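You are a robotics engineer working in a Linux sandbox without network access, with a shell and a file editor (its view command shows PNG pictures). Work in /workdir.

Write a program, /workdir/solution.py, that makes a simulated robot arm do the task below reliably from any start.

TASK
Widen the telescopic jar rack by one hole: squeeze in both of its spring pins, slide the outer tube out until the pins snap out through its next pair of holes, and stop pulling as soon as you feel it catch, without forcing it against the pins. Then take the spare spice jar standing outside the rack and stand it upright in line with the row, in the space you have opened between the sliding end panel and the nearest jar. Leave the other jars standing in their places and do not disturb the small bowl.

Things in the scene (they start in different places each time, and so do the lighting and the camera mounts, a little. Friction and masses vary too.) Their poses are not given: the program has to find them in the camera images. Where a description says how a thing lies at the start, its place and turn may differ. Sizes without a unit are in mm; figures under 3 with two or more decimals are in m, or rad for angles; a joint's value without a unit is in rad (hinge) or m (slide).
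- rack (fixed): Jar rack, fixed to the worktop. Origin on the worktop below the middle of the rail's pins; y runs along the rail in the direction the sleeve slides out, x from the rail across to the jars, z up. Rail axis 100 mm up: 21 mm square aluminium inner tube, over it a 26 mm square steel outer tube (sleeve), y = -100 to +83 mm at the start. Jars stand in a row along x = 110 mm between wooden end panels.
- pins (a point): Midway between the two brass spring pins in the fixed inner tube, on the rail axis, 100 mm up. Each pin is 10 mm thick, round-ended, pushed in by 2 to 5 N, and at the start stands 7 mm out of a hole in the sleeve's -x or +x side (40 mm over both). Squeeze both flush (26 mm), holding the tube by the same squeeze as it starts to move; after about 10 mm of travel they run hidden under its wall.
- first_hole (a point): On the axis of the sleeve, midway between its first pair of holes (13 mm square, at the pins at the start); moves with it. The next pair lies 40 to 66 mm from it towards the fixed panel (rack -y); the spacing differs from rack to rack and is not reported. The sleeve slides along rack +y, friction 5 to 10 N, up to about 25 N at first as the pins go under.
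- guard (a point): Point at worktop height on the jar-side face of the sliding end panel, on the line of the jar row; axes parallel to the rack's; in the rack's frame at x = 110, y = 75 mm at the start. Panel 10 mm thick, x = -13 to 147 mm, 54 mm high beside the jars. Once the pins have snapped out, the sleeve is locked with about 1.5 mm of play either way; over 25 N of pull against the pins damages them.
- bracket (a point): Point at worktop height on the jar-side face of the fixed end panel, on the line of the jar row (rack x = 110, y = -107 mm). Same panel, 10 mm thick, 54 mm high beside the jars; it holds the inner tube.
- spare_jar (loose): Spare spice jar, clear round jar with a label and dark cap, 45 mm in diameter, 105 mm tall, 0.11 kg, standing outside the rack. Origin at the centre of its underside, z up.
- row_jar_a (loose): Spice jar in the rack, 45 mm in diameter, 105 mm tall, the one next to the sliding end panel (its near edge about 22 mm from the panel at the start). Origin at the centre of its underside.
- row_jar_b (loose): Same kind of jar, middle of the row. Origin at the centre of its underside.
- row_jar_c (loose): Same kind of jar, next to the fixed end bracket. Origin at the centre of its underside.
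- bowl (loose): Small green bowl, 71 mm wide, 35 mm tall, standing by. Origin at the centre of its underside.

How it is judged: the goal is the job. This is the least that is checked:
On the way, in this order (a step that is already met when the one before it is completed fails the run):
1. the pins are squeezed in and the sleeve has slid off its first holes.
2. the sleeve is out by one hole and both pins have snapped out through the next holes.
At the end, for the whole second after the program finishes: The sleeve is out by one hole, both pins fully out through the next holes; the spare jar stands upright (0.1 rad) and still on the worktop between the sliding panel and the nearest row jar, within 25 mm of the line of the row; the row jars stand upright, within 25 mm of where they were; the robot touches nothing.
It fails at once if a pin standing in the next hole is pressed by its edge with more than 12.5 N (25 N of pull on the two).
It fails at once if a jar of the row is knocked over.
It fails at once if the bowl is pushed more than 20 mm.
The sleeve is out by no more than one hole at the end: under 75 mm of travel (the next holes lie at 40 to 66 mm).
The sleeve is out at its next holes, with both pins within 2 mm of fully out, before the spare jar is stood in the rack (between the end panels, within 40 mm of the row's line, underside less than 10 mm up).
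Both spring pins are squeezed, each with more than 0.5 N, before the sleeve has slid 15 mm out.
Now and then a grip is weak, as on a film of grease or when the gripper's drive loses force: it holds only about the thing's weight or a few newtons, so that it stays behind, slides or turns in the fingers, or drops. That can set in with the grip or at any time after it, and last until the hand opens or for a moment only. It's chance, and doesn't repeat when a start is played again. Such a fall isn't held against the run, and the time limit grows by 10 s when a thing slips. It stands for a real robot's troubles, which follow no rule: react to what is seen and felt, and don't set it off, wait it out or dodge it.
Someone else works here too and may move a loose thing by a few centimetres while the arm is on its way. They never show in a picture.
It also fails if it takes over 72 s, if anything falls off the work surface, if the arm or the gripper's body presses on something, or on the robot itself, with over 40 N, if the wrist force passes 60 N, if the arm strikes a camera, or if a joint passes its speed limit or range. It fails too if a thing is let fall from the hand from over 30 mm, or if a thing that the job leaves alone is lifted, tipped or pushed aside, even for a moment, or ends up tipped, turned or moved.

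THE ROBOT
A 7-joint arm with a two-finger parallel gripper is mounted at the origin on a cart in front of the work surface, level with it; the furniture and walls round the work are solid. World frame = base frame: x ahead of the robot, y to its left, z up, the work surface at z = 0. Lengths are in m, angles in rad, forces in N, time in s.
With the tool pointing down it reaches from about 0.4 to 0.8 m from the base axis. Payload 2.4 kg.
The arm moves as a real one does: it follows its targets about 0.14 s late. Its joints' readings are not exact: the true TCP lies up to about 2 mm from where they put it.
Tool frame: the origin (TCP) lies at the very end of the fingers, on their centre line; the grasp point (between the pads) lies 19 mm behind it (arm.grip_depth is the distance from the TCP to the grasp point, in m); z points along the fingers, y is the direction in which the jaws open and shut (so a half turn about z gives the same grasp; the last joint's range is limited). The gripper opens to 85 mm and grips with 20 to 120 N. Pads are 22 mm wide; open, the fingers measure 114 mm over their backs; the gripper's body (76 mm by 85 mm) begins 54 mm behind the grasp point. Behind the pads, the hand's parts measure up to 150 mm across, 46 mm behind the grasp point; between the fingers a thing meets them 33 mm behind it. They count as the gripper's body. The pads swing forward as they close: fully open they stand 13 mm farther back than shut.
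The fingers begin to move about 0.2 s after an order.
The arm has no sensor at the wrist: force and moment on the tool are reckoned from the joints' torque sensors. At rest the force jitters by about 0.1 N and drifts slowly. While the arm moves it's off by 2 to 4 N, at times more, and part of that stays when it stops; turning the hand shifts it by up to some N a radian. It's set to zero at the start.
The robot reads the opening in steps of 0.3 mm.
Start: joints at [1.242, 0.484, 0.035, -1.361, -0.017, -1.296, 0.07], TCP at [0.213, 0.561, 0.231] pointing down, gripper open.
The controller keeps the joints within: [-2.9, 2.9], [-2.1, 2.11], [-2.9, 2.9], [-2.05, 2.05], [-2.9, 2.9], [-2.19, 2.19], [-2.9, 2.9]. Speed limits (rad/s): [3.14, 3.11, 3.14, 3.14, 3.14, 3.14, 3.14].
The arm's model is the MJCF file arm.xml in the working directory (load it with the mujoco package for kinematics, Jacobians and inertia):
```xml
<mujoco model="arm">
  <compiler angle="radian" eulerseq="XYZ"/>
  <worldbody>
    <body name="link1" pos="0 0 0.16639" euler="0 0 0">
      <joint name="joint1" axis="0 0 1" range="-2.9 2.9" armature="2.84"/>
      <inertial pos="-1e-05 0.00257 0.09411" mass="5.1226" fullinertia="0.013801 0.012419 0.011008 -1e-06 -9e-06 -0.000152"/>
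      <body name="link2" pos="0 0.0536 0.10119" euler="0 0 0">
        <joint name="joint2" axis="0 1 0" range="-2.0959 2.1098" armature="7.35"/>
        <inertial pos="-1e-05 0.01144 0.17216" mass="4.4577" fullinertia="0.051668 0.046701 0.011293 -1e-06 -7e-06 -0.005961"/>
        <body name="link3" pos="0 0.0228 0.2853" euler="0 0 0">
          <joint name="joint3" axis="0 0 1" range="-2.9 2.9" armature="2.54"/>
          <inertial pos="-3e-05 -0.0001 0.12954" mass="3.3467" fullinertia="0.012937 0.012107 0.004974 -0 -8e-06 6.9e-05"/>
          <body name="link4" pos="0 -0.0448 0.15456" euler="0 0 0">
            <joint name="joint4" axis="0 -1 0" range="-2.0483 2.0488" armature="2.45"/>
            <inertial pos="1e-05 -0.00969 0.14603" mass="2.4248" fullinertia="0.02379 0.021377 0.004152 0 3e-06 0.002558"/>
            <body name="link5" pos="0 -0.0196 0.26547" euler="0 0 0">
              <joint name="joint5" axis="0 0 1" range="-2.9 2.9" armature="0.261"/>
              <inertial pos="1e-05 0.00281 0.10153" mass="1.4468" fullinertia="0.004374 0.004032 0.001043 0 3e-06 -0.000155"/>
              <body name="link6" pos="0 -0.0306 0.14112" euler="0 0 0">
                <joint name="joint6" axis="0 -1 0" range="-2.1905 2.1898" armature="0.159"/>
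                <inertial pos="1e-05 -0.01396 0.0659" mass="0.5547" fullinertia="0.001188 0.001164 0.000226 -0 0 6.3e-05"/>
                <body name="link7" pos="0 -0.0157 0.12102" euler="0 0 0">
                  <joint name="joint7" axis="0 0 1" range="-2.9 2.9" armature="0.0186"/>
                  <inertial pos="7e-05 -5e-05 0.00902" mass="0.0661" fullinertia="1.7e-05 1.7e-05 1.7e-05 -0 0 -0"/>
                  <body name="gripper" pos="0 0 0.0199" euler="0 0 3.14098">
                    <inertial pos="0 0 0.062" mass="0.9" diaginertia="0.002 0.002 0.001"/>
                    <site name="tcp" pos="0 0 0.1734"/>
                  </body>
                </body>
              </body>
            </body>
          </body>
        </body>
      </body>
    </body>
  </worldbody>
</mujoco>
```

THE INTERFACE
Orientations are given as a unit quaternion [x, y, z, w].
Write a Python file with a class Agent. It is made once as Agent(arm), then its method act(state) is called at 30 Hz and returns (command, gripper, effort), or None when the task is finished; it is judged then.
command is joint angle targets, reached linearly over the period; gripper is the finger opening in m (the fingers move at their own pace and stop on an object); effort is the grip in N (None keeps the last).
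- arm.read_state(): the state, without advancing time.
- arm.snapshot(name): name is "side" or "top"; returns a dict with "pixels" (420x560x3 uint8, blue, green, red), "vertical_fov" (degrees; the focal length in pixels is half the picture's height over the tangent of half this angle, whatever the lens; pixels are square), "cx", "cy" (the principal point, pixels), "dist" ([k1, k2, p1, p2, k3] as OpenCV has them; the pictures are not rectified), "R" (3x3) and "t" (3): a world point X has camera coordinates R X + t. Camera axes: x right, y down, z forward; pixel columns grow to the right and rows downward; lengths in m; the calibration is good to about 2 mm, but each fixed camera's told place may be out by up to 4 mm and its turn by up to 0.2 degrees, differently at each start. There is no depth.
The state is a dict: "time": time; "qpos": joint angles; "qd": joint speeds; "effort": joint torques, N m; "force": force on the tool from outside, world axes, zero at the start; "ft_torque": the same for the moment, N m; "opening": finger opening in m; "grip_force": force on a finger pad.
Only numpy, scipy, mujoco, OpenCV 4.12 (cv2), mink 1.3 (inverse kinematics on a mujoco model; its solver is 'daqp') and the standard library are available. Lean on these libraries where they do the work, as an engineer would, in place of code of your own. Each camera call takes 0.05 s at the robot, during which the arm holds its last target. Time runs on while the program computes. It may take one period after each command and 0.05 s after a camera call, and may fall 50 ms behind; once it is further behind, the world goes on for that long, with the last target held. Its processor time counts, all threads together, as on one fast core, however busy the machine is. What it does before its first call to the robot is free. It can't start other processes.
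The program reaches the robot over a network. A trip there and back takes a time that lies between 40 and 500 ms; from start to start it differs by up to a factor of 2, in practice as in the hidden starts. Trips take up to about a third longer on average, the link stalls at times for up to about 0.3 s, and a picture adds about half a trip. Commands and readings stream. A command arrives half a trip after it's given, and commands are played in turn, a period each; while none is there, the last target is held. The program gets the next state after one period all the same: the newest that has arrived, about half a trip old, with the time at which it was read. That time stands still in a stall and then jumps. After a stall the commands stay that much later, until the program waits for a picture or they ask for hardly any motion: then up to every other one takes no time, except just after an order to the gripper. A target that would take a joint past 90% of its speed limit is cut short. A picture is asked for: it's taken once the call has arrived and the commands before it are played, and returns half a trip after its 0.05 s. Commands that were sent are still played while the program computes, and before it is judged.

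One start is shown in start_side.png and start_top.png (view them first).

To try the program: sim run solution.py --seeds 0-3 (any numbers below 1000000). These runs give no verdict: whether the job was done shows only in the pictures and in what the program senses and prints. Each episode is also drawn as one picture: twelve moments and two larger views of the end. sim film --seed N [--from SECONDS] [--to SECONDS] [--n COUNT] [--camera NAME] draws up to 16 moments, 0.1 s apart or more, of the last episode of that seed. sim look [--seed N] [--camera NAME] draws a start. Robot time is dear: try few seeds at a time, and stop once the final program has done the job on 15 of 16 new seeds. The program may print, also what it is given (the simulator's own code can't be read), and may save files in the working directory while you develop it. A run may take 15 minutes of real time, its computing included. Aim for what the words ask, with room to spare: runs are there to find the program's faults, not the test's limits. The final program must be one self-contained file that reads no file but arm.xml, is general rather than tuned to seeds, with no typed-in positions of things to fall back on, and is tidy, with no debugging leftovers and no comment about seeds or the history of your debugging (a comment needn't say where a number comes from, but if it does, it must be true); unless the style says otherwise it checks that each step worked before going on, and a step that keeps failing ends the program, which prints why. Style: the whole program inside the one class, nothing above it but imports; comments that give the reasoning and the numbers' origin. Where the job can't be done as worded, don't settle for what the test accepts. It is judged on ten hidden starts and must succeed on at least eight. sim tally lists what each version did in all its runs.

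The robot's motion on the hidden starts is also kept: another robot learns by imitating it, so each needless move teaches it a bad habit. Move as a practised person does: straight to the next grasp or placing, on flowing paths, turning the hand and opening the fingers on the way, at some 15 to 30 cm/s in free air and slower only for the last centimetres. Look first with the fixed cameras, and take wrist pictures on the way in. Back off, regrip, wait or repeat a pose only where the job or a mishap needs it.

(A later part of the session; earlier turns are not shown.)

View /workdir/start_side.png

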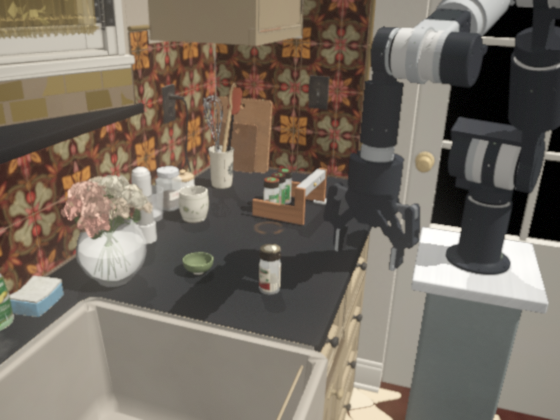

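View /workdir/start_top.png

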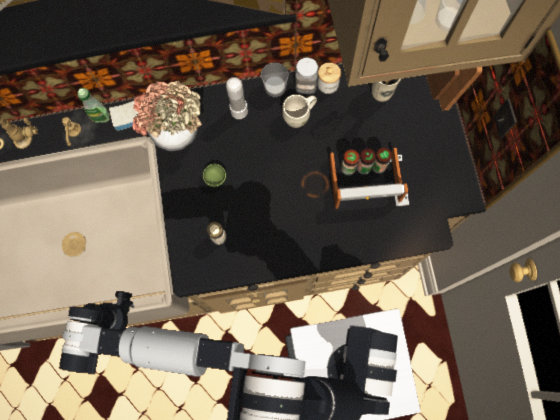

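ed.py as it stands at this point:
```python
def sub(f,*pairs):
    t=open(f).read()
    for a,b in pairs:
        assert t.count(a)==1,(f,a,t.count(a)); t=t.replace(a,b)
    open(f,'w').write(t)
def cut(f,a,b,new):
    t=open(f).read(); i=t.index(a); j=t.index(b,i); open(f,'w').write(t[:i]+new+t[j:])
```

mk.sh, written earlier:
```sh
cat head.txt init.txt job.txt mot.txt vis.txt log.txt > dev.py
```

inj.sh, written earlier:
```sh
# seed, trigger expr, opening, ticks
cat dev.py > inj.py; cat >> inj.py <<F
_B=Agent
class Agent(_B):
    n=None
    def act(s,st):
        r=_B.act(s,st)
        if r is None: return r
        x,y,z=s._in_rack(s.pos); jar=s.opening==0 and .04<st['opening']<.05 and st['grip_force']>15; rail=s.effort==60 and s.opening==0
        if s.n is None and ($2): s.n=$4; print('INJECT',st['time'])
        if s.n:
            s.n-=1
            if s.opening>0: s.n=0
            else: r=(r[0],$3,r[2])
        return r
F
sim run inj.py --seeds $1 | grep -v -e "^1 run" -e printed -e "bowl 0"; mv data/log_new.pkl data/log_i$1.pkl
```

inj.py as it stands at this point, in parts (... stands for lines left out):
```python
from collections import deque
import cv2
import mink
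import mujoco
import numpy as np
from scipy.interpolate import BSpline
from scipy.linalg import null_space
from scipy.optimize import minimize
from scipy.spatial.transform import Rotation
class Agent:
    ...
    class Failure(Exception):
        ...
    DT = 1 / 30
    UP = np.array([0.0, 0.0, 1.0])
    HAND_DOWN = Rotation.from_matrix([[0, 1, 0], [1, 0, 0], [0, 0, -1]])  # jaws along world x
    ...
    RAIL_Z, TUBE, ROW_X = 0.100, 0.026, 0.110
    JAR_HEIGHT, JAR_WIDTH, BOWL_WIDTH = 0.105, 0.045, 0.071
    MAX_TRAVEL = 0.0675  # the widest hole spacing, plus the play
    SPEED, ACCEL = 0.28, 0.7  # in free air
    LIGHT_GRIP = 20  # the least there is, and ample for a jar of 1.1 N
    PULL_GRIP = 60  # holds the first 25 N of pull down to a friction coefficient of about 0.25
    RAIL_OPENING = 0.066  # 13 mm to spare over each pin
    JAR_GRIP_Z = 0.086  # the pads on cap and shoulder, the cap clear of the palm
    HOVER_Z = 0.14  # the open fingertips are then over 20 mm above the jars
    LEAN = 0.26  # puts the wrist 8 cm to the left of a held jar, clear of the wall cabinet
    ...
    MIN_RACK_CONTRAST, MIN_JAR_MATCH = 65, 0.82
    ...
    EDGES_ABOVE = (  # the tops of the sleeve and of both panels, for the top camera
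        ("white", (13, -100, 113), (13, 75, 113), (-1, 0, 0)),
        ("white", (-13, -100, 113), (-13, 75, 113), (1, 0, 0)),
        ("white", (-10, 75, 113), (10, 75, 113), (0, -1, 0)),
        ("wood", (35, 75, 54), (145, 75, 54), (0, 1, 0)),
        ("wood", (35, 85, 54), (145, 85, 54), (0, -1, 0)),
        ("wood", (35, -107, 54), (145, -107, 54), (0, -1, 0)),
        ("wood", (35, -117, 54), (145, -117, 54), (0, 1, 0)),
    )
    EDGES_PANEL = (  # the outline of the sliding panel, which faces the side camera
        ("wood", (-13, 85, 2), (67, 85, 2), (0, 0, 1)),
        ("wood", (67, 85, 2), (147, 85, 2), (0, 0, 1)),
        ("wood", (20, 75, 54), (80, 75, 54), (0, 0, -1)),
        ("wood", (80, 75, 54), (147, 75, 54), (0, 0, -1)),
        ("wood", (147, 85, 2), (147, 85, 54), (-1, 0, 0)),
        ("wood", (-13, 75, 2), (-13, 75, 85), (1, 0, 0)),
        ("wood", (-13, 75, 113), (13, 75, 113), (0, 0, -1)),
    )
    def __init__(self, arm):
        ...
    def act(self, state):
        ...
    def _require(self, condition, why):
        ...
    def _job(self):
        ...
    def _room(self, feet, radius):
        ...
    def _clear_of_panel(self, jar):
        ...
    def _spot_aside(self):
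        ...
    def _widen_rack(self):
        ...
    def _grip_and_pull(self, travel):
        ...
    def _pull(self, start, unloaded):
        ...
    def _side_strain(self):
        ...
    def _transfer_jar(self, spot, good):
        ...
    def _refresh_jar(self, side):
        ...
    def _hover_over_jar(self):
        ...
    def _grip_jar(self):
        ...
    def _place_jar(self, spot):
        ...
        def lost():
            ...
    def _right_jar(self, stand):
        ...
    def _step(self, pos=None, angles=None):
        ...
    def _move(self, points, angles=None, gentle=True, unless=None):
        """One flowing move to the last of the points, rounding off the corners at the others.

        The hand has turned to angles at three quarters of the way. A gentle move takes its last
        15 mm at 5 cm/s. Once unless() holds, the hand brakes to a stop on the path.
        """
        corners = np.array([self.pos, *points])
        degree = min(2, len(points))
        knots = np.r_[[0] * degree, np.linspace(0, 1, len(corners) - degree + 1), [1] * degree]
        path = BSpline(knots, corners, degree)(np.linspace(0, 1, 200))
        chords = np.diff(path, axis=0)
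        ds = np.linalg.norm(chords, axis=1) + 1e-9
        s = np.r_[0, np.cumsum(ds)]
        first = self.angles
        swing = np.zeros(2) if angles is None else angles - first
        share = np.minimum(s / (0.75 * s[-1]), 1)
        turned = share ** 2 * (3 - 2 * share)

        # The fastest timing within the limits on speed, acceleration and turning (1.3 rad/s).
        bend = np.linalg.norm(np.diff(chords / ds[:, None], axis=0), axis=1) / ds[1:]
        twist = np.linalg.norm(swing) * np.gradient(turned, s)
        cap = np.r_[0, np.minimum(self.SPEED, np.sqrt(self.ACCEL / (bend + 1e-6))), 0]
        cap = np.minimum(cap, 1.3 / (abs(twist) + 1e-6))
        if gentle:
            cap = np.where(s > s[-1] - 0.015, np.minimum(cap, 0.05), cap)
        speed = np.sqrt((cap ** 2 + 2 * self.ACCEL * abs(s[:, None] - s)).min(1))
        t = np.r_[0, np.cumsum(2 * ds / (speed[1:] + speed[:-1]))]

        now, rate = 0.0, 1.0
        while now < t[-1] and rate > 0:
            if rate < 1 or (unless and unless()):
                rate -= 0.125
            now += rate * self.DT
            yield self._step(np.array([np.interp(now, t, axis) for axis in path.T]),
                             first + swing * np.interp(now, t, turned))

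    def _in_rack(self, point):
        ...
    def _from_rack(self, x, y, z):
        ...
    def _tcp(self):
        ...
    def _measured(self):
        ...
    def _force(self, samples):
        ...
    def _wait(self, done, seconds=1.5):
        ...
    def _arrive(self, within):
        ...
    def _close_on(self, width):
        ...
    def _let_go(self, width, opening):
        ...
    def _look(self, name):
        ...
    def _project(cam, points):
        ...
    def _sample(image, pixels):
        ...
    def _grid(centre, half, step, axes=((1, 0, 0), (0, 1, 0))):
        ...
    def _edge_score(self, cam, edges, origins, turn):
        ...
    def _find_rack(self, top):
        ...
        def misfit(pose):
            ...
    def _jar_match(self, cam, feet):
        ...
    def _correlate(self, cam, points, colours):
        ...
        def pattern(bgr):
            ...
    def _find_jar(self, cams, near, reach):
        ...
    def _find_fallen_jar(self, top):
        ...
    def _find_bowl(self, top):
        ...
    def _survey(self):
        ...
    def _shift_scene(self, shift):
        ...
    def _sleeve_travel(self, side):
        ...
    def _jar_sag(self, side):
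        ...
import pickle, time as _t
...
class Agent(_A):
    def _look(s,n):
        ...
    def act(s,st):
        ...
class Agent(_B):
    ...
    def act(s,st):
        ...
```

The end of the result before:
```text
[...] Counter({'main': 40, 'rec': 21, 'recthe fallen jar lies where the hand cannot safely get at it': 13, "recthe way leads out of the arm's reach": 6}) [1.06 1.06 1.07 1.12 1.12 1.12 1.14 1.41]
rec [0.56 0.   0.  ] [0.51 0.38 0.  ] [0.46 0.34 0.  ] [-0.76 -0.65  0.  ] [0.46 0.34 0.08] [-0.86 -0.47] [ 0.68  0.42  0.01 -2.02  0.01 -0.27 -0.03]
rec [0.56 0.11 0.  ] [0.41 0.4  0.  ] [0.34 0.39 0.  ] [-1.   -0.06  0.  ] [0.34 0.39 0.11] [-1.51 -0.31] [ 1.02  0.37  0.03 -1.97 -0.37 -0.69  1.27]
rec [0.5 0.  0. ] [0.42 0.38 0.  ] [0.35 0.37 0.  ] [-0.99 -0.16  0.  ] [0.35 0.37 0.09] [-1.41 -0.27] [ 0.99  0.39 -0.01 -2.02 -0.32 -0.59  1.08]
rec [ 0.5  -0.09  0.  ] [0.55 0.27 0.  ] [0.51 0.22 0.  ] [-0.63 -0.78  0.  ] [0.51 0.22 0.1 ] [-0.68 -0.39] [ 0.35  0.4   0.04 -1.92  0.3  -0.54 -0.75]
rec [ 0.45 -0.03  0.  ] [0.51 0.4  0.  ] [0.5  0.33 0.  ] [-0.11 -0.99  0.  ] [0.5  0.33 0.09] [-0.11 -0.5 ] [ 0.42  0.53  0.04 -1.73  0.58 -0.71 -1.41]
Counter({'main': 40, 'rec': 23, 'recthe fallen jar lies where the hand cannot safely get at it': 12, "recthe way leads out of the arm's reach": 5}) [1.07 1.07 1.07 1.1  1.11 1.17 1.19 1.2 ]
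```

```bash
cd /workdir; python - <<'E'
from ed import *
sub('mot.txt',("np.linalg.norm(swing) *","np.linalg.norm(swing / [1.3, 0.65]) *"),("cap, 1.3 / (abs","cap, 1 / (abs"),
("        # The fastest timing within the limits on speed, acceleration and turning (1.3 rad/s).\n","        # The fastest timing within the limits on speed, acceleration and turning: 1.3 rad/s for\n        # the heading, and half that for the lean, which swings the whole forearm.\n"))
E
sh mk.sh; for i in 1 2 3 4; do OMP_NUM_THREADS=1 python mc.py $i | tail -1 & done; wait; sh inj.sh 18 "jar and z>.16" 0.05 9; sh inj.sh 23 "jar and z>.165" 0.05 9
```

```text
Counter({'main': 40, 'rec': 24, 'recthe fallen jar lies where the hand cannot safely get at it': 13, "recthe way leads out of the arm's reach": 3}) [1.06 1.06 1.07 1.12 1.12 1.12 1.14 1.41]
Counter({'main': 40, 'rec': 23, 'recthe fallen jar lies where the hand cannot safely get at it': 16, "recthe way leads out of the arm's reach": 1}) [1.05 1.06 1.06 1.09 1.09 1.11 1.17 1.3 ]
Counter({'main': 40, 'rec': 25, 'recthe fallen jar lies where the hand cannot safely get at it': 15}) [1.09 1.09 1.1  1.1  1.13 1.14 1.14 1.16]
Counter({'main': 40, 'rec': 25, 'recthe fallen jar lies where the hand cannot safely get at it': 12, "recthe way leads out of the arm's reach": 3}) [1.07 1.07 1.07 1.1  1.11 1.17 1.19 1.2 ]
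seed 18: ran (43.7 s, 0.38 s of it while the program computed)
  peaks (forces smoothed over 0.04 s; joint_speed as a share of its limit): {'wrist_N': 21.15, 'joint_speed': 0.49}; upsets: ['spare_jar was moved 35 mm at 13.6 s']
    jar 2 [0.5074 0.3564 0.    ] 0.97 0.68
    dx [ 0.0012 -0.002   0.1006]
    catch 7.809755549931609 10.818193427485989 0.44170000000000087 0.060688261579312924
    12.2667 locked camera 0.067 felt 0.0668
    jar 1 [0.5084 0.3558 0.    ] 0.96 0.38
    jar 1 [0.5399 0.3713 0.    ] 0.89 0.38
    INJECT 16.55
    jar 1 [0.4751 0.3478 0.    ] 0.67 0.65
    The jar is no longer standing; looking for it.
    fallen [0.533018   0.42347598 0.        ] [ 0.16439882 -0.986394    0.        ] 0.04833329 0.08713145 [[ 5.  3.  2.  2.  2.  3.]
     [20. 19. 18. 21. 23. 24.]]
    fallen [0.533018   0.42347598 0.        ] [ 0.16439882 -0.986394    0.        ] 0.04833329 0.08713145 [[ 5.  3.  1.  2.  3.  5.]
     [21. 20. 18. 20. 23. 28.]]
    jar 1 [0.4789 0.2543 0.    ] 0.93 0.44
    sag -0.005 0.54
    jar 1 [0.5996 0.0728 0.    ] 0.91 0.72
    Done: sleeve out by 67 mm, jar at x = 113, y = 98 mm.
seed 18 drawn, picture: /workdir/pics/film_49_18.png
seed 23: ran (42.45 s, 0.34 s of it while the program computed)
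  peaks (forces smoothed over 0.04 s; joint_speed as a share of its limit): {'wrist_N': 25.72, 'joint_speed': 0.69}; upsets: ['spare_jar was moved 27 mm at 1.8 s']
    jar 2 [0.5141 0.4009 0.    ] 0.97 0.64
    dx [-0.0014 -0.0019  0.1004]
    catch 7.864036421914387 11.095140461697358 0.2583000000000002 0.05343398852900348
    11.3083 locked camera 0.0595 felt 0.0585
    jar 1 [0.5328 0.4183 0.    ] 0.95 0.57
    jar 1 [0.5333 0.4178 0.    ] 0.93 0.58
    INJECT 15.9917
    jar 1 [0.3906 0.0835 0.    ] 0.67 0.66
    The jar is no longer standing; looking for it.
    fallen [0.45119667 0.38292485 0.        ] [1. 0. 0.] 0.044 0.08400002 [[ 2.  4.  4.  4.  4.  5.]
     [30. 30. 30. 32. 31. 28.]]
    fallen [0.45119667 0.38292485 0.        ] [1. 0. 0.] 0.044 0.08400002 [[ 3.  3.  4.  5.  6.  5.]
     [29. 29. 29. 31. 29. 25.]]
    jar 1 [0.4798 0.2608 0.    ] 0.95 0.45
    sag -0.004 0.73
    jar 1 [0.5956 0.0155 0.    ] 0.93 0.66
    Done: sleeve out by 59 mm, jar at x = 112, y = 95 mm.
seed 23 drawn, picture: /workdir/pics/film_50_23.png
```

View /workdir/pics/film_50_23.png

```bash
cd /workdir; echo 'cat head.txt init.txt job.txt mot.txt vis.txt | grep -v "#DBG" > solution.py' >> mk.sh; sh mk.sh; awk 'length>100{print FILENAME": "FNR}' solution.py; sed -n '62,$p' solution.py | head -c 29000
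```

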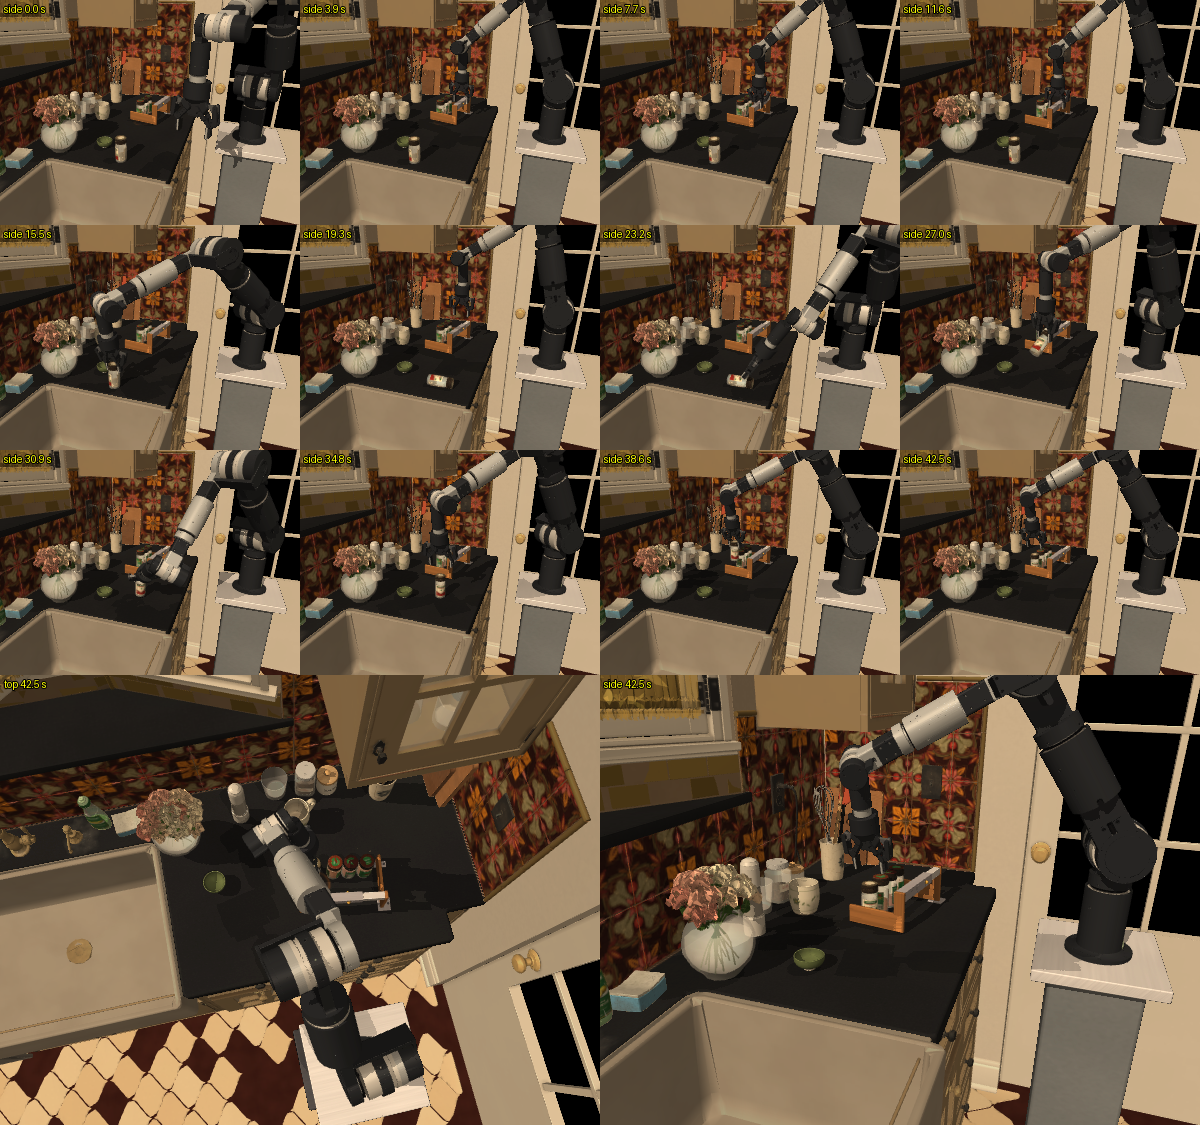

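```text
solution.py: 157
solution.py: 185
        ("wood", (-13, 75, 2), (-13, 75, 85), (1, 0, 0)),
        ("wood", (-13, 75, 113), (13, 75, 113), (0, 0, -1)),
    )

    def __init__(self, arm):
        self.arm = arm
        model = mujoco.MjModel.from_xml_path("arm.xml")
        self.fk, self.ik = mink.Configuration(model), mink.Configuration(model)
        self.tool_task = mink.FrameTask("tcp", "site", position_cost=1.0, orientation_cost=0.5)
        # The spare degree of freedom keeps joint 3 near zero, and so the elbow up.
        self.posture_task = mink.PostureTask(model, cost=[0, 0, 0.003, 0, 0, 0, 0])
        self.limits = [mink.ConfigurationLimit(model, min_distance_from_limits=0.03)]
        self.cam_shift = {"top": np.zeros(3), "side": np.zeros(3)}
        self.opening, self.effort = 0.085, 20
        self.history = deque(maxlen=60)
        self.script = self._job()

    def act(self, state):
        self.state = state
        if not self.history or state["time"] > self.history[-1]["time"]:
            self.history.append(state)
        try:
            return next(self.script, None)
        except self.Failure as why:
            print(f"Stopped: {why}.")
            return None

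    def _require(self, condition, why):
        if not condition:
            raise self.Failure(why)

    # ------------------------------------------------------------------ the job

    def _job(self):
        qpos = self.state["qpos"]
        self.ik.update(qpos)
        self.posture_task.set_target(qpos)
        jaws = self._tcp().rotation().as_matrix()[:, 1]
        self.pos, self.angles = self._measured(), np.array([self._bearing(jaws), 0])
        self._survey()
        if not self._clear_of_panel(self.jar):
            print("The spare jar stands in the panel's way; setting it aside first.")
            spots = self._free_spots(self.jar, 0.015)
            nearest = spots[np.linalg.norm(spots - self.jar, axis=1).argmin()]
            yield from self._transfer_jar(nearest, self._clear_of_panel)
        travel = yield from self._widen_rack()
        # Midway between the nearest row jar's edge (y = 53 mm) and the panel (75 mm + travel).
        slot = self._from_rack(self.ROW_X, 0.064 + travel / 2, 0)
        yield from self._transfer_jar(slot, lambda jar: np.linalg.norm(jar - slot) < 0.016)
        x, y, _ = 1000 * self._in_rack(self.jar)
        print(f"Done: sleeve out by {travel * 1000:.0f} mm, jar at x = {x:.0f}, y = {y:.0f} mm.")

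    def _room(self, feet, radius):
        """The travel at which the sliding panel would touch a round thing standing at feet."""
        x, y, _ = self._in_rack(feet).T
        beside = abs(x - np.clip(x, -0.013, 0.147))
        bulge = np.sqrt(np.maximum(radius ** 2 - beside ** 2, 0))
        return np.where(beside < radius, y - bulge - 0.085, np.inf)

    def _clear_of_panel(self, jar):
        return self._room(jar, self.JAR_WIDTH / 2) > self.MAX_TRAVEL

    def _free_spots(self, near, margin):
        """Places for the jar round near that are clear of the panel's way and of the bowl."""
        radius = self.JAR_WIDTH / 2 + margin
        spots = self._grid(near, 0.15, 0.005).reshape(-1, 3)
        return spots[(self._room(spots, radius) > self.MAX_TRAVEL)
                     & (np.linalg.norm(spots - self.bowl, axis=1) > radius + self.BOWL_WIDTH / 2)]

    # ------------------------------------------------------------------ the sleeve

    def _widen_rack(self):
        """Pull the sleeve out to its next holes; returns its travel."""
        # The pins fall back along the pads as the sleeve starts, so the pads go 2 mm behind them.
        # Should the sleeve stay locked, the cameras were out along the rail: try to either side.
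        aims = deque([-0.002, 0.006, -0.010])
        goal = self._from_rack(0, aims[0], self.RAIL_Z)
        self.opening = self.RAIL_OPENING
        yield from self._move([goal + z * self.UP for z in (0.09, 0.015, 0)], (self.yaw, 0))
        travel = 0.0
        for _ in range(5):
            outcome, felt = yield from self._grip_and_pull(travel)
            # Taking the target back to where the hand is unloads the pins at once.
            self.opening = self.RAIL_OPENING
            yield from self._move([self._measured()])
            yield from self._let_go(self.TUBE, self.RAIL_OPENING)
            side = self._look("side")
            travel = self._sleeve_travel(side)
            if travel < felt - 0.004:
                outcome = "slipped"
            if outcome == "locked" and travel > 0.036:
                self._refresh_jar(side)
                return (travel + felt) / 2
            if outcome == "blocked":
                yield from self._move([np.r_[self.pos[:2], self.HOVER_Z]], gentle=False)
                raise self.Failure(f"the panel has reached the bowl at {travel * 1000:.0f} mm, short"
                                   " of the next holes, and cannot go on without pushing it")
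            print(f"The sleeve {outcome} at {travel * 1000:.0f} mm; gripping again.")
            if outcome == "locked":
                aims.rotate(-1)
            # Once the pins run under the wall, anywhere well short of the panel will do.
            y = aims[0] if travel < 0.012 else min(self._in_rack(self.pos)[1], travel + 0.04)
            yield from self._move([self._from_rack(0, y, self.RAIL_Z)])
        raise self.Failure("the sleeve would not latch in its next holes")

    def _grip_and_pull(self, travel):
        """Squeeze the sleeve and pull; returns how that ended, and the travel the hand felt."""
        yield from self._arrive(0.004)
        # The fingers start late, which leaves a moment at rest in which to zero the force.
        self.opening, self.effort = 0.0, self.LIGHT_GRIP
        yield from self._wait(lambda: self.state["opening"] < self.RAIL_OPENING - 0.004)
        free = [s["force"] for s in self.history if s["opening"] > self.RAIL_OPENING - 0.01]
        if not (yield from self._close_on(self.TUBE)) or not free:
            return "slipped", travel
        # The light grip has drawn the hand on to the rail's true line. Give way to it, and correct
        # the cameras by it.
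        self.effort = self.PULL_GRIP
        for _ in range(9):
            yield self._step(self.pos + 0.3 * self._side_strain())
        self._shift_scene(self._in_rack(self._measured())[0] * self.across)
        return (yield from self._pull(travel, np.mean(free[-3:], 0)))

    def _pull(self, start, unloaded):
        """Slide the gripped sleeve until it is "locked", has "slipped", or is "blocked" by the bowl.

        As measured in practice runs: the pull peaks as the pins go under, settles at the sliding
        friction, dips by some 10 N as the pins snap out, and rises again 5 mm later as the holes'
        edges meet them. The arm gives about 1 mm per 2.5 N, so bounding the target's lead over
        the hand bounds the pull, however late the readings are.
        """
        zero = self._measured() @ self.along - start
        room = self._room(self.bowl, self.BOWL_WIDTH / 2)
        mark, moved_at = start, self.state["time"]
        drag, dip_at, trusted_to, speed = [], None, start + 0.012, 0.0
        while True:
            travel = self._measured() @ self.along - zero
            target = self.pos @ self.along - zero
            pull = (unloaded - self._force(2)) @ self.along
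            if travel > mark + 0.0004:
                mark, moved_at = travel, self.state["time"]
                if travel > max(0.012, start + 0.002) and dip_at is None:
                    drag.append(pull)
            still = self.state["time"] - moved_at
            # Until it is measured, the friction is taken at its most: 10 N, and 1 N of error.
            friction = np.median(drag[-30:]) if len(drag) > 5 else 11.0
            if still > 2.5 or (travel > 0.034 and still > 0.06 and pull > max(friction, 5) + 3):
                return "locked", travel
            if dip_at is None and len(drag) > 5 and pull < friction - 3.5:
                dip_at = travel

            # A grip that slides feels like a snap with no catch after it, or like too little
            # friction. Only the camera can tell whether the sleeve has kept up with the hand.
            at_bowl = travel > room - 0.0015 and still > 0.4
            if at_bowl or (travel > trusted_to and (
                    travel > self.MAX_TRAVEL + 0.003
                    or (len(drag) > 5 and max(drag[-6:]) < 4)
                    or (dip_at is not None and travel > dip_at + 0.01))):
                seen = self._sleeve_travel(self._look("side"))
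                travel = self._measured() @ self.along - zero
                if seen < travel - 0.004:
                    return "slipped", travel
                if at_bowl:
                    return "blocked" if dip_at is None else "locked", travel
                self._require(seen < self.MAX_TRAVEL + 0.005, "the sleeve ran past its next holes")
                dip_at, speed = None, 0.0
                trusted_to = max(min(travel + 0.02, self.MAX_TRAVEL), travel + 0.003)

            # The hand answers about 0.35 s late, so at 4 mm/s it overruns by 1.5 mm, or 4 N.
            if travel > room - 0.0015:
                wanted = 0.0
            elif travel < 0.006:  # the pins go under; ease off if they don't
                wanted = 0.016 * np.clip((30 - pull) / 20, 0, 1)
            elif target < min(0.036, room - 0.004):  # no hole can come yet
                wanted = 0.03
            elif dip_at is not None or travel > room - 0.006 or travel < start + 0.001:
                wanted = 0.004
            else:
                wanted = 0.009
            speed += np.clip(wanted - speed, -0.004, 0.004)
            # Where the pins may catch, the lead is 9 mm at most: about 22 N, friction included.
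            limit = min(travel + 0.017, max(travel, 0.038) + 0.009)
            advance = np.clip(limit - target, 0, speed * self.DT)
            yield self._step(self.pos + advance * self.along + 0.05 * self._side_strain())

    def _side_strain(self):
        """How far the rail holds the hand to one side of its target."""
        return ((self._measured() - self.pos) @ self.across) * self.across

    # ------------------------------------------------------------------ the jar

    def _transfer_jar(self, spot, good):
        """Stand the spare jar on spot, until it is seen somewhere good(), whatever befalls it."""
        for _ in range(5):
            stand = self.jar
            yield from self._hover_over_jar()
            if self._refresh_jar(self._look("side")):
                if good(self.jar):
                    return
                if (yield from self._grip_jar()):
                    yield from self._place_jar(spot)
                yield from self._let_go(self.JAR_WIDTH, 0.07)
                if self.pos[2] < self.HOVER_Z:
                    yield from self._move([np.r_[self.pos[:2], self.HOVER_Z + 0.01]], gentle=False)
            self.jar = self._find_jar([self._look("side")], (stand + spot) / 2, 0.28)
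            if self.jar is None:
                print("The jar is no longer standing; looking for it.")
                yield from self._right_jar(stand)
            elif good(self.jar):
                return
            else:
                print("The jar is not in its place; picking it up again.")
        raise self.Failure("the spare jar keeps slipping from the fingers")

    def _refresh_jar(self, side):
        """Follow the jar if someone has moved it; returns whether it is seen."""
        seen = self._find_jar([side], self.jar, 0.1)
        # Under 5 mm, a change is more likely the hand's shadow than a move.
        if seen is not None and np.linalg.norm(seen - self.jar) > 0.005:
            self.jar = seen
        return seen is not None

    def _hover_over_jar(self):
        self.opening = 0.085
        way = [self.jar + self.HOVER_Z * self.UP]
        if self.pos[2] < self.HOVER_Z - 0.01:  # first straight up, off the rail
            way = [self.pos + 0.02 * self.UP, self.pos + 0.075 * self.UP] + way
        yield from self._move(way, (self.yaw, self.LEAN), gentle=False)

    def _grip_jar(self):
        heights = self.HOVER_Z, 0.11, self.JAR_GRIP_Z
        yield from self._move([self.jar + z * self.UP for z in heights])
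        yield from self._arrive(0.008)
        return (yield from self._close_on(self.JAR_WIDTH))

    def _place_jar(self, spot):
        """Carry the jar to spot in one arc and lower it, breaking off if it leaves the fingers."""
        def lost():
            return self.state["opening"] < self.JAR_WIDTH - 0.012

        x, y, _ = self._in_rack(np.linspace(self.jar, spot, 50)).T
        if self._clear_of_panel(spot):
            rise = 0.06  # only set aside: at most over the bowl
        elif np.any((abs(x) < 0.045) & (y < 0.185)):
            rise = 0.15  # over the rail, 113 mm high
        else:
            rise = 0.11  # over the panel, 54 mm high
        goal = spot + self.JAR_GRIP_Z * self.UP
        yield from self._move([self.pos + rise / 4 * self.UP, self.pos + rise * self.UP,
                               goal + rise * self.UP, goal + 0.05 * self.UP,
                               goal + 0.04 * self.UP], gentle=False, unless=lost)
        if lost():
            return
        # A jar that has slid down in the fingers meets the worktop that much sooner.
        sag = self._jar_sag(self._look("side"))
        if not lost():
            yield from self._move([goal + (sag - 0.0005) * self.UP], unless=lost)
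            yield from self._arrive(0.004)

    def _right_jar(self, old_place):
        """Pick up the fallen jar by its cap and stand it on the worktop again."""
        # Over the rail, the arm no longer hides the jar's side of the worktop from above.
        yield from self._move([self._from_rack(0, 0, 0.18)], (self.yaw, 0), gentle=False)
        before = None
        for _ in range(15):  # it may still be rolling
            grasp, axis = self._find_fallen_jar(self._look("top"))
            if before is not None and np.linalg.norm(grasp - before) < 0.002:
                break
            before = grasp
        else:
            raise self.Failure("the fallen jar does not come to rest")

        # The quarter turn is shared: the hand leans over the cap to pick the jar up, and by the
        # rest the other way to stand it. The wrist, 0.295 m up the hand, must stay in the ring
        # that the elbow allows.
        leans = [lean for lean in (0.6, 0.5, 0.4, 0.3, 0.2)
                 if 0.425 < np.linalg.norm(grasp + 0.295 * np.sin(lean) * axis) < 0.78]
        fingers = grasp + np.outer([-0.035, 0.035], np.cross(self.UP, axis))
        hand = np.vstack([fingers, fingers + 0.04 * axis])
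        self._require(leans and np.all(np.linalg.norm(fingers - self.bowl, axis=1) > 0.055)
                      and np.all(self._room(hand, 0.015) > self._sleeve_travel(self._look("side"))),
                      "the fallen jar lies where the hand cannot safely get at it")
        # It is stood on free worktop near its old place, 0.5 m out where the arm is most supple.
        spots = self._free_spots(old_place, 0.05)
        spots = spots[spots[:, 0] >= min(old_place[0], self.rack[0])]
        stand = spots[np.argmin(abs(np.linalg.norm(spots, axis=1) - 0.5)
                                + 0.5 * np.linalg.norm(spots - old_place, axis=1))]
        # Of the two grasps half a turn apart, the first is taken unless it nears the ends of
        # joint 7, whose middle is at a heading a quarter turn to the right of the arm. Either way
        # the wrist ends up to the left of the jar, away from the rack.
        middle = self._bearing(grasp) - np.pi / 2
        off = (self._bearing(axis) + np.pi / 2 - middle + np.pi) % (2 * np.pi) - np.pi
        picking, standing = (middle + off, -leans[0]), (self._bearing(stand), np.pi / 2 - leans[0])
        if abs(off) > 2.3:
            picking = picking[0] - np.copysign(np.pi, off), -picking[1]
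            standing = standing[0] - np.pi, -standing[1]

        # The heading changes only while the hand is upright, or the wrist would swing wide.
        self.opening = 0.075
        yield from self._move([grasp + 0.18 * self.UP], (picking[0], 0), gentle=False)
        yield from self._move([grasp + 0.027 * self.UP], picking)  # fingertips 7 mm off the worktop
        yield from self._arrive(0.004)
        self._require((yield from self._close_on(self.JAR_WIDTH)), "the fallen jar got away")
        yield from self._move([grasp + 0.2 * self.UP], (picking[0], 0), gentle=False)
        yield from self._move([stand + 0.2 * self.UP], (standing[0], 0), gentle=False)
        yield from self._move([stand + (self.JAR_GRIP_Z + 0.012) * self.UP], standing)

        # The grip's place along the jar is known to some 8 mm only, so feel for the worktop.
        unloaded = self._force(5)[2]
        while self.pos[2] > self.JAR_GRIP_Z - 0.018 and self._force(1)[2] < unloaded + 5:
            yield self._step(self.pos - 0.01 * self.DT * self.UP)
        yield from self._let_go(self.JAR_WIDTH, 0.085)
        yield from self._move([stand + 0.18 * self.UP], (standing[0], 0), gentle=False)
        self.jar = stand

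    # ------------------------------------------------------------------ moving

    def _step(self, pos=None, angles=None):
        """The command that takes the hand to pos and angles within this period."""
        self.pos = self.pos if pos is None else pos
        self.angles = self.angles if angles is None else angles
        rot = Rotation.from_euler("ZX", self.angles * [1, -1]) * self.HAND_DOWN
        tcp = self.pos + rot.apply([0, 0, self.arm.grip_depth])
        self.tool_task.set_target(mink.SE3.from_rotation_and_translation(
            mink.SO3.from_matrix(rot.as_matrix()), tcp))
        before = self.ik.q
        for _ in range(2):
            speeds = mink.solve_ik(self.ik, [self.tool_task, self.posture_task], self.DT, "daqp",
                                   damping=1e-6, limits=self.limits)
            self.ik.integrate_inplace(speeds, self.DT)
        self._require(np.linalg.norm(self.tool_task.compute_error(self.ik)) < 0.01
                      and abs(self.ik.q - before).max() < 2.7 * self.DT,
                      "the way leads out of the arm's reach")
        return self.ik.q, self.opening, self.effort

    def _move(self, points, angles=None, gentle=True, unless=None):
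        """One flowing move to the last of the points, rounding off the corners at the others.

        The hand has turned to angles at three quarters of the way. A gentle move takes its last
        15 mm at 5 cm/s. Once unless() holds, the hand brakes to a stop on the path.
        """
        corners = [self.pos]
        for point in points:
            # Bow round the base where a straight stretch would fold the elbow to its limit.
            middle = (corners[-1] + point) / 2
            radius = np.linalg.norm(middle[:2])
            if np.linalg.norm((point - middle)[:2]) > 0.08 and radius < 0.47:
                corners.append(np.r_[middle[:2] * 0.47 / radius, middle[2]])
            corners.append(point)
        degree = min(2, len(corners) - 1)
        knots = np.r_[[0] * degree, np.linspace(0, 1, len(corners) - degree + 1), [1] * degree]
        path = BSpline(knots, corners, degree)(np.linspace(0, 1, 200))
        chords = np.diff(path, axis=0)
        ds = np.linalg.norm(chords, axis=1) + 1e-9
        s = np.r_[0, np.cumsum(ds)]
        first = self.angles
        swing = np.zeros(2) if angles is None else angles - first
        share = np.minimum(s / (0.75 * s[-1]), 1)
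        turned = share ** 2 * (3 - 2 * share)

        # The fastest timing within the limits on speed, acceleration and turning: 1.3 rad/s for
        # the heading, and half that for the lean, which swings the whole forearm.
        bend = np.linalg.norm(np.diff(chords / ds[:, None], axis=0), axis=1) / ds[1:]
        twist = np.linalg.norm(swing / [1.3, 0.65]) * np.gradient(turned, s)
        cap = np.r_[0, np.minimum(self.SPEED, np.sqrt(self.ACCEL / (bend + 1e-6))), 0]
        cap = np.minimum(cap, 1 / (abs(twist) + 1e-6))
        if gentle:
            cap = np.where(s > s[-1] - 0.015, np.minimum(cap, 0.05), cap)
        speed = np.sqrt((cap ** 2 + 2 * self.ACCEL * abs(s[:, None] - s)).min(1))
        t = np.r_[0, np.cumsum(2 * ds / (speed[1:] + speed[:-1]))]

        now, rate = 0.0, 1.0
        while now < t[-1] and rate > 0:
            if rate < 1 or (unless and unless()):
                rate -= 0.125
            now += rate * self.DT
            yield self._step(np.array([np.interp(now, t, axis) for axis in path.T]),
                             first + swing * np.interp(now, t, turned))

    @staticmethod
    def _bearing(vector):
        return np.arctan2(vector[1], vector[0])

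    def _in_rack(self, point):
        return self.turn.apply(point - self.rack, inverse=True)

    def _from_rack(self, x, y, z):
        return self.rack + self.turn.apply([x, y, z])

    def _tcp(self):
        self.fk.update(self.state["qpos"])
        return self.fk.get_transform_frame_to_world("tcp", "site")

    def _measured(self):
        """Where the joints' readings put the grasp point."""
        return self._tcp().apply(np.array([0, 0, -self.arm.grip_depth]))

    def _force(self, samples):
        return np.mean([state["force"] for state in list(self.history)[-samples:]], 0)

    def _wait(self, done, seconds=1.5):
        """Hold still until done() or the time is up; returns done()."""
        for _ in range(round(seconds / self.DT)):
            if done():
                break
            yield self._step()
        return done()

    def _arrive(self, within):
        return (yield from self._wait(lambda: np.linalg.norm(self._measured() - self.pos) < within))

    def _close_on(self, width):
        """Close with the least grip; returns whether something that wide is firmly held."""
        self.opening, self.effort = 0.0, self.LIGHT_GRIP
        return (yield from self._wait(lambda: self.state["grip_force"] > self.LIGHT_GRIP / 2
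                                      and abs(self.state["opening"] - width) < 0.005))

    def _let_go(self, width, opening):
        self.opening = opening
        yield from self._wait(lambda: self.state["opening"] > width + 0.004)

    # ------------------------------------------------------------------ seeing

    def _look(self, name):
        """Take a picture, with what has been learnt about that camera's misplacement applied."""
        cam = dict(self.arm.snapshot(name))
        self.state = self.arm.read_state()
        cam["R"] = np.asarray(cam["R"])
        cam["t"] = np.asarray(cam["t"]) - cam["R"] @ self.cam_shift[name]
        bgr = cam["pixels"].astype(np.float32)
        # Steel and the cap's disc are bright even in blue; wood is far redder than blue.
        cam["white"] = np.ascontiguousarray(bgr[..., 0])
        cam["wood"] = np.maximum(bgr[..., 2] - bgr[..., 0], 0)
        return cam

    @staticmethod
    def _project(cam, points):
        """World points to pixels. Both lenses have radial distortion only."""
        p = points @ cam["R"].T + cam["t"]
        uv = p[..., :2] / p[..., 2:]
        r2 = (uv * uv).sum(-1, keepdims=True)
        k1, k2, _, _, k3 = cam["dist"]
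        focal = len(cam["pixels"]) / 2 / np.tan(np.radians(cam["vertical_fov"]) / 2)
        return focal * uv * (1 + r2 * (k1 + r2 * (k2 + r2 * k3))) + [cam["cx"], cam["cy"]]

    @staticmethod
    def _sample(image, pixels):
        return cv2.remap(image, pixels.astype(np.float32), None, cv2.INTER_LINEAR)

    @staticmethod
    def _grid(centre, half, step, axes=((1, 0, 0), (0, 1, 0))):
        """A square of world points round centre, in the plane of the two axes."""
        ticks = np.arange(-half, half + step / 2, step)
        return centre + np.stack(np.meshgrid(ticks, ticks), -1) @ np.asarray(axes, float)

    def _edge_score(self, cam, edges, origins, turn):
        """Mean contrast across the model's edges, for each of several nearby rack origins."""
        total = 0.0
        for channel, start, end, inward in edges:
            line = turn.apply(np.linspace(start, end, 22)[1:-1] / 1000)
            pixels = self._project(cam, origins[:, None] + line)
            along = pixels[0, -1] - pixels[0, 0]
            normal = np.array([-along[1], along[0]]) / np.linalg.norm(along)
            inside = self._project(cam, origins[0] + line[0] + turn.apply(inward) / 1000)
            normal *= np.sign(normal @ (inside - pixels[0, 0]))
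            step = (self._sample(cam[channel], pixels + normal)
                    - self._sample(cam[channel], pixels - normal))
            total = total + step.mean(1)
        return total / len(edges)

    def _find_rack(self, top):
        """Origin and yaw of the rack: the sleeve-sized white bar that has the panels' edges."""
        step = 0.003
        grid = self._grid([0.55, 0, self.RAIL_Z + self.TUBE / 2], 0.5, step)
        flat = self._sample(top["white"], self._project(top, grid))

        def misfit(pose):
            origin = np.array([[pose[0], pose[1], 0]])
            turn = Rotation.from_euler("z", pose[2])
            return -self._edge_score(top, self.EDGES_ABOVE, origin, turn)[0]

        guesses = []
        for level in (90, 130, 170):  # the lighting varies
            mask = cv2.morphologyEx(np.uint8(flat > level), cv2.MORPH_OPEN, np.ones((5, 5)))
            for blob in cv2.findContours(mask, cv2.RETR_LIST, cv2.CHAIN_APPROX_NONE)[0]:
                width, length = np.sort(cv2.minAreaRect(blob)[1]) * step
                if 0.015 < width < 0.065 and 0.15 < length < 0.23:  # a foot plate may join on
                    dx, dy, col, row = cv2.fitLine(blob, cv2.DIST_L2, 0, 0.01, 0.01).ravel()
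                    for y_axis in np.array([[dx, dy], [-dx, -dy]], float):
                        # The bare metal spans y = -107 to 75 mm: the pins lie 16 mm off its middle.
                        xy = grid[0, 0, :2] + step * np.array([col, row]) + 0.016 * y_axis
                        guesses.append(np.r_[xy, np.arctan2(-y_axis[0], y_axis[1])])
        self._require(guesses, "the rack's sleeve is not in the top picture")
        for guess in sorted(guesses, key=misfit):
            simplex = guess + np.vstack([np.zeros(3), np.diag([0.003, 0.003, 0.03])])
            fit = minimize(misfit, guess, method="Nelder-Mead",
                           options={"initial_simplex": simplex, "xatol": 5e-4, "fatol": 0.1})
            if -fit.fun > self.MIN_RACK_CONTRAST:
                return np.r_[fit.x[:2], 0], fit.x[2]
        raise self.Failure("nothing in the top picture fits the rack")

    def _jar_match(self, cam, feet):
        """How like the spare jar the picture looks (-1 to 1), for an upright jar at each of feet.

        It is known by its cap, which no other jar shares: a white disc in a tan rim, over a dark
        band and pale shoulders. The rings (radius and height in mm, angles, colour) are read off
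        the start pictures.
        """
        disc, rim, band, glass = (225, 245, 250), (105, 145, 170), (45, 54, 63), (170, 182, 188)
        eye = -cam["R"].T @ cam["t"] - feet.mean(0)
        facing = np.arctan2(eye[1], eye[0])
        all_round = np.linspace(0, 2 * np.pi, 12, endpoint=False)
        front = facing + np.linspace(-0.9, 0.9, 9)
        rings = [(10, 105, all_round, disc), (18, 105, all_round, rim)]
        if eye[2] > np.hypot(eye[0], eye[1]):  # from above, dark worktop shows beyond the rim
            rings += [(4, 105, all_round, disc),
                      (27, 105, facing + np.linspace(1.5, 4.8, 12), (43, 45, 46))]
        else:  # the band's lower edge, 83 mm up, stays sharp when the hand shades the top
            rings += [(22, 98, front, band), (22, 87, front, band), (22, 80, front, glass)]
        model = np.array([[r * np.cos(a), r * np.sin(a), z, *colour]
                          for r, z, angles, colour in rings for a in angles])
        return self._correlate(cam, feet[:, None] + model[:, :3] / 1000, model[:, 3:])

    def _correlate(self, cam, points, colours):
        """Correlation of the colours seen at each row of points with those expected."""
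        def pattern(bgr):
            # Logarithms less their mean are free of the light's strength and tint.
            x = np.log(np.float32(bgr) + 20)
            x -= x.mean(-2, keepdims=True)
            x += 2 * (x - x.mean(-1, keepdims=True))  # hue counts threefold
            return x / (np.linalg.norm(x, axis=(-2, -1), keepdims=True) + 0.05)

        seen = self._sample(cam["pixels"], self._project(cam, points))
        return (pattern(seen) * pattern(colours)).sum((-2, -1))

    def _find_jar(self, cams, near, reach):
        """Foot of the spare jar if all of cams show it standing within reach of near, else None."""
        feet = self._grid(near * [1, 1, 0], reach, 0.003)
        caps = self._project(cams[0], feet + self.JAR_HE
```

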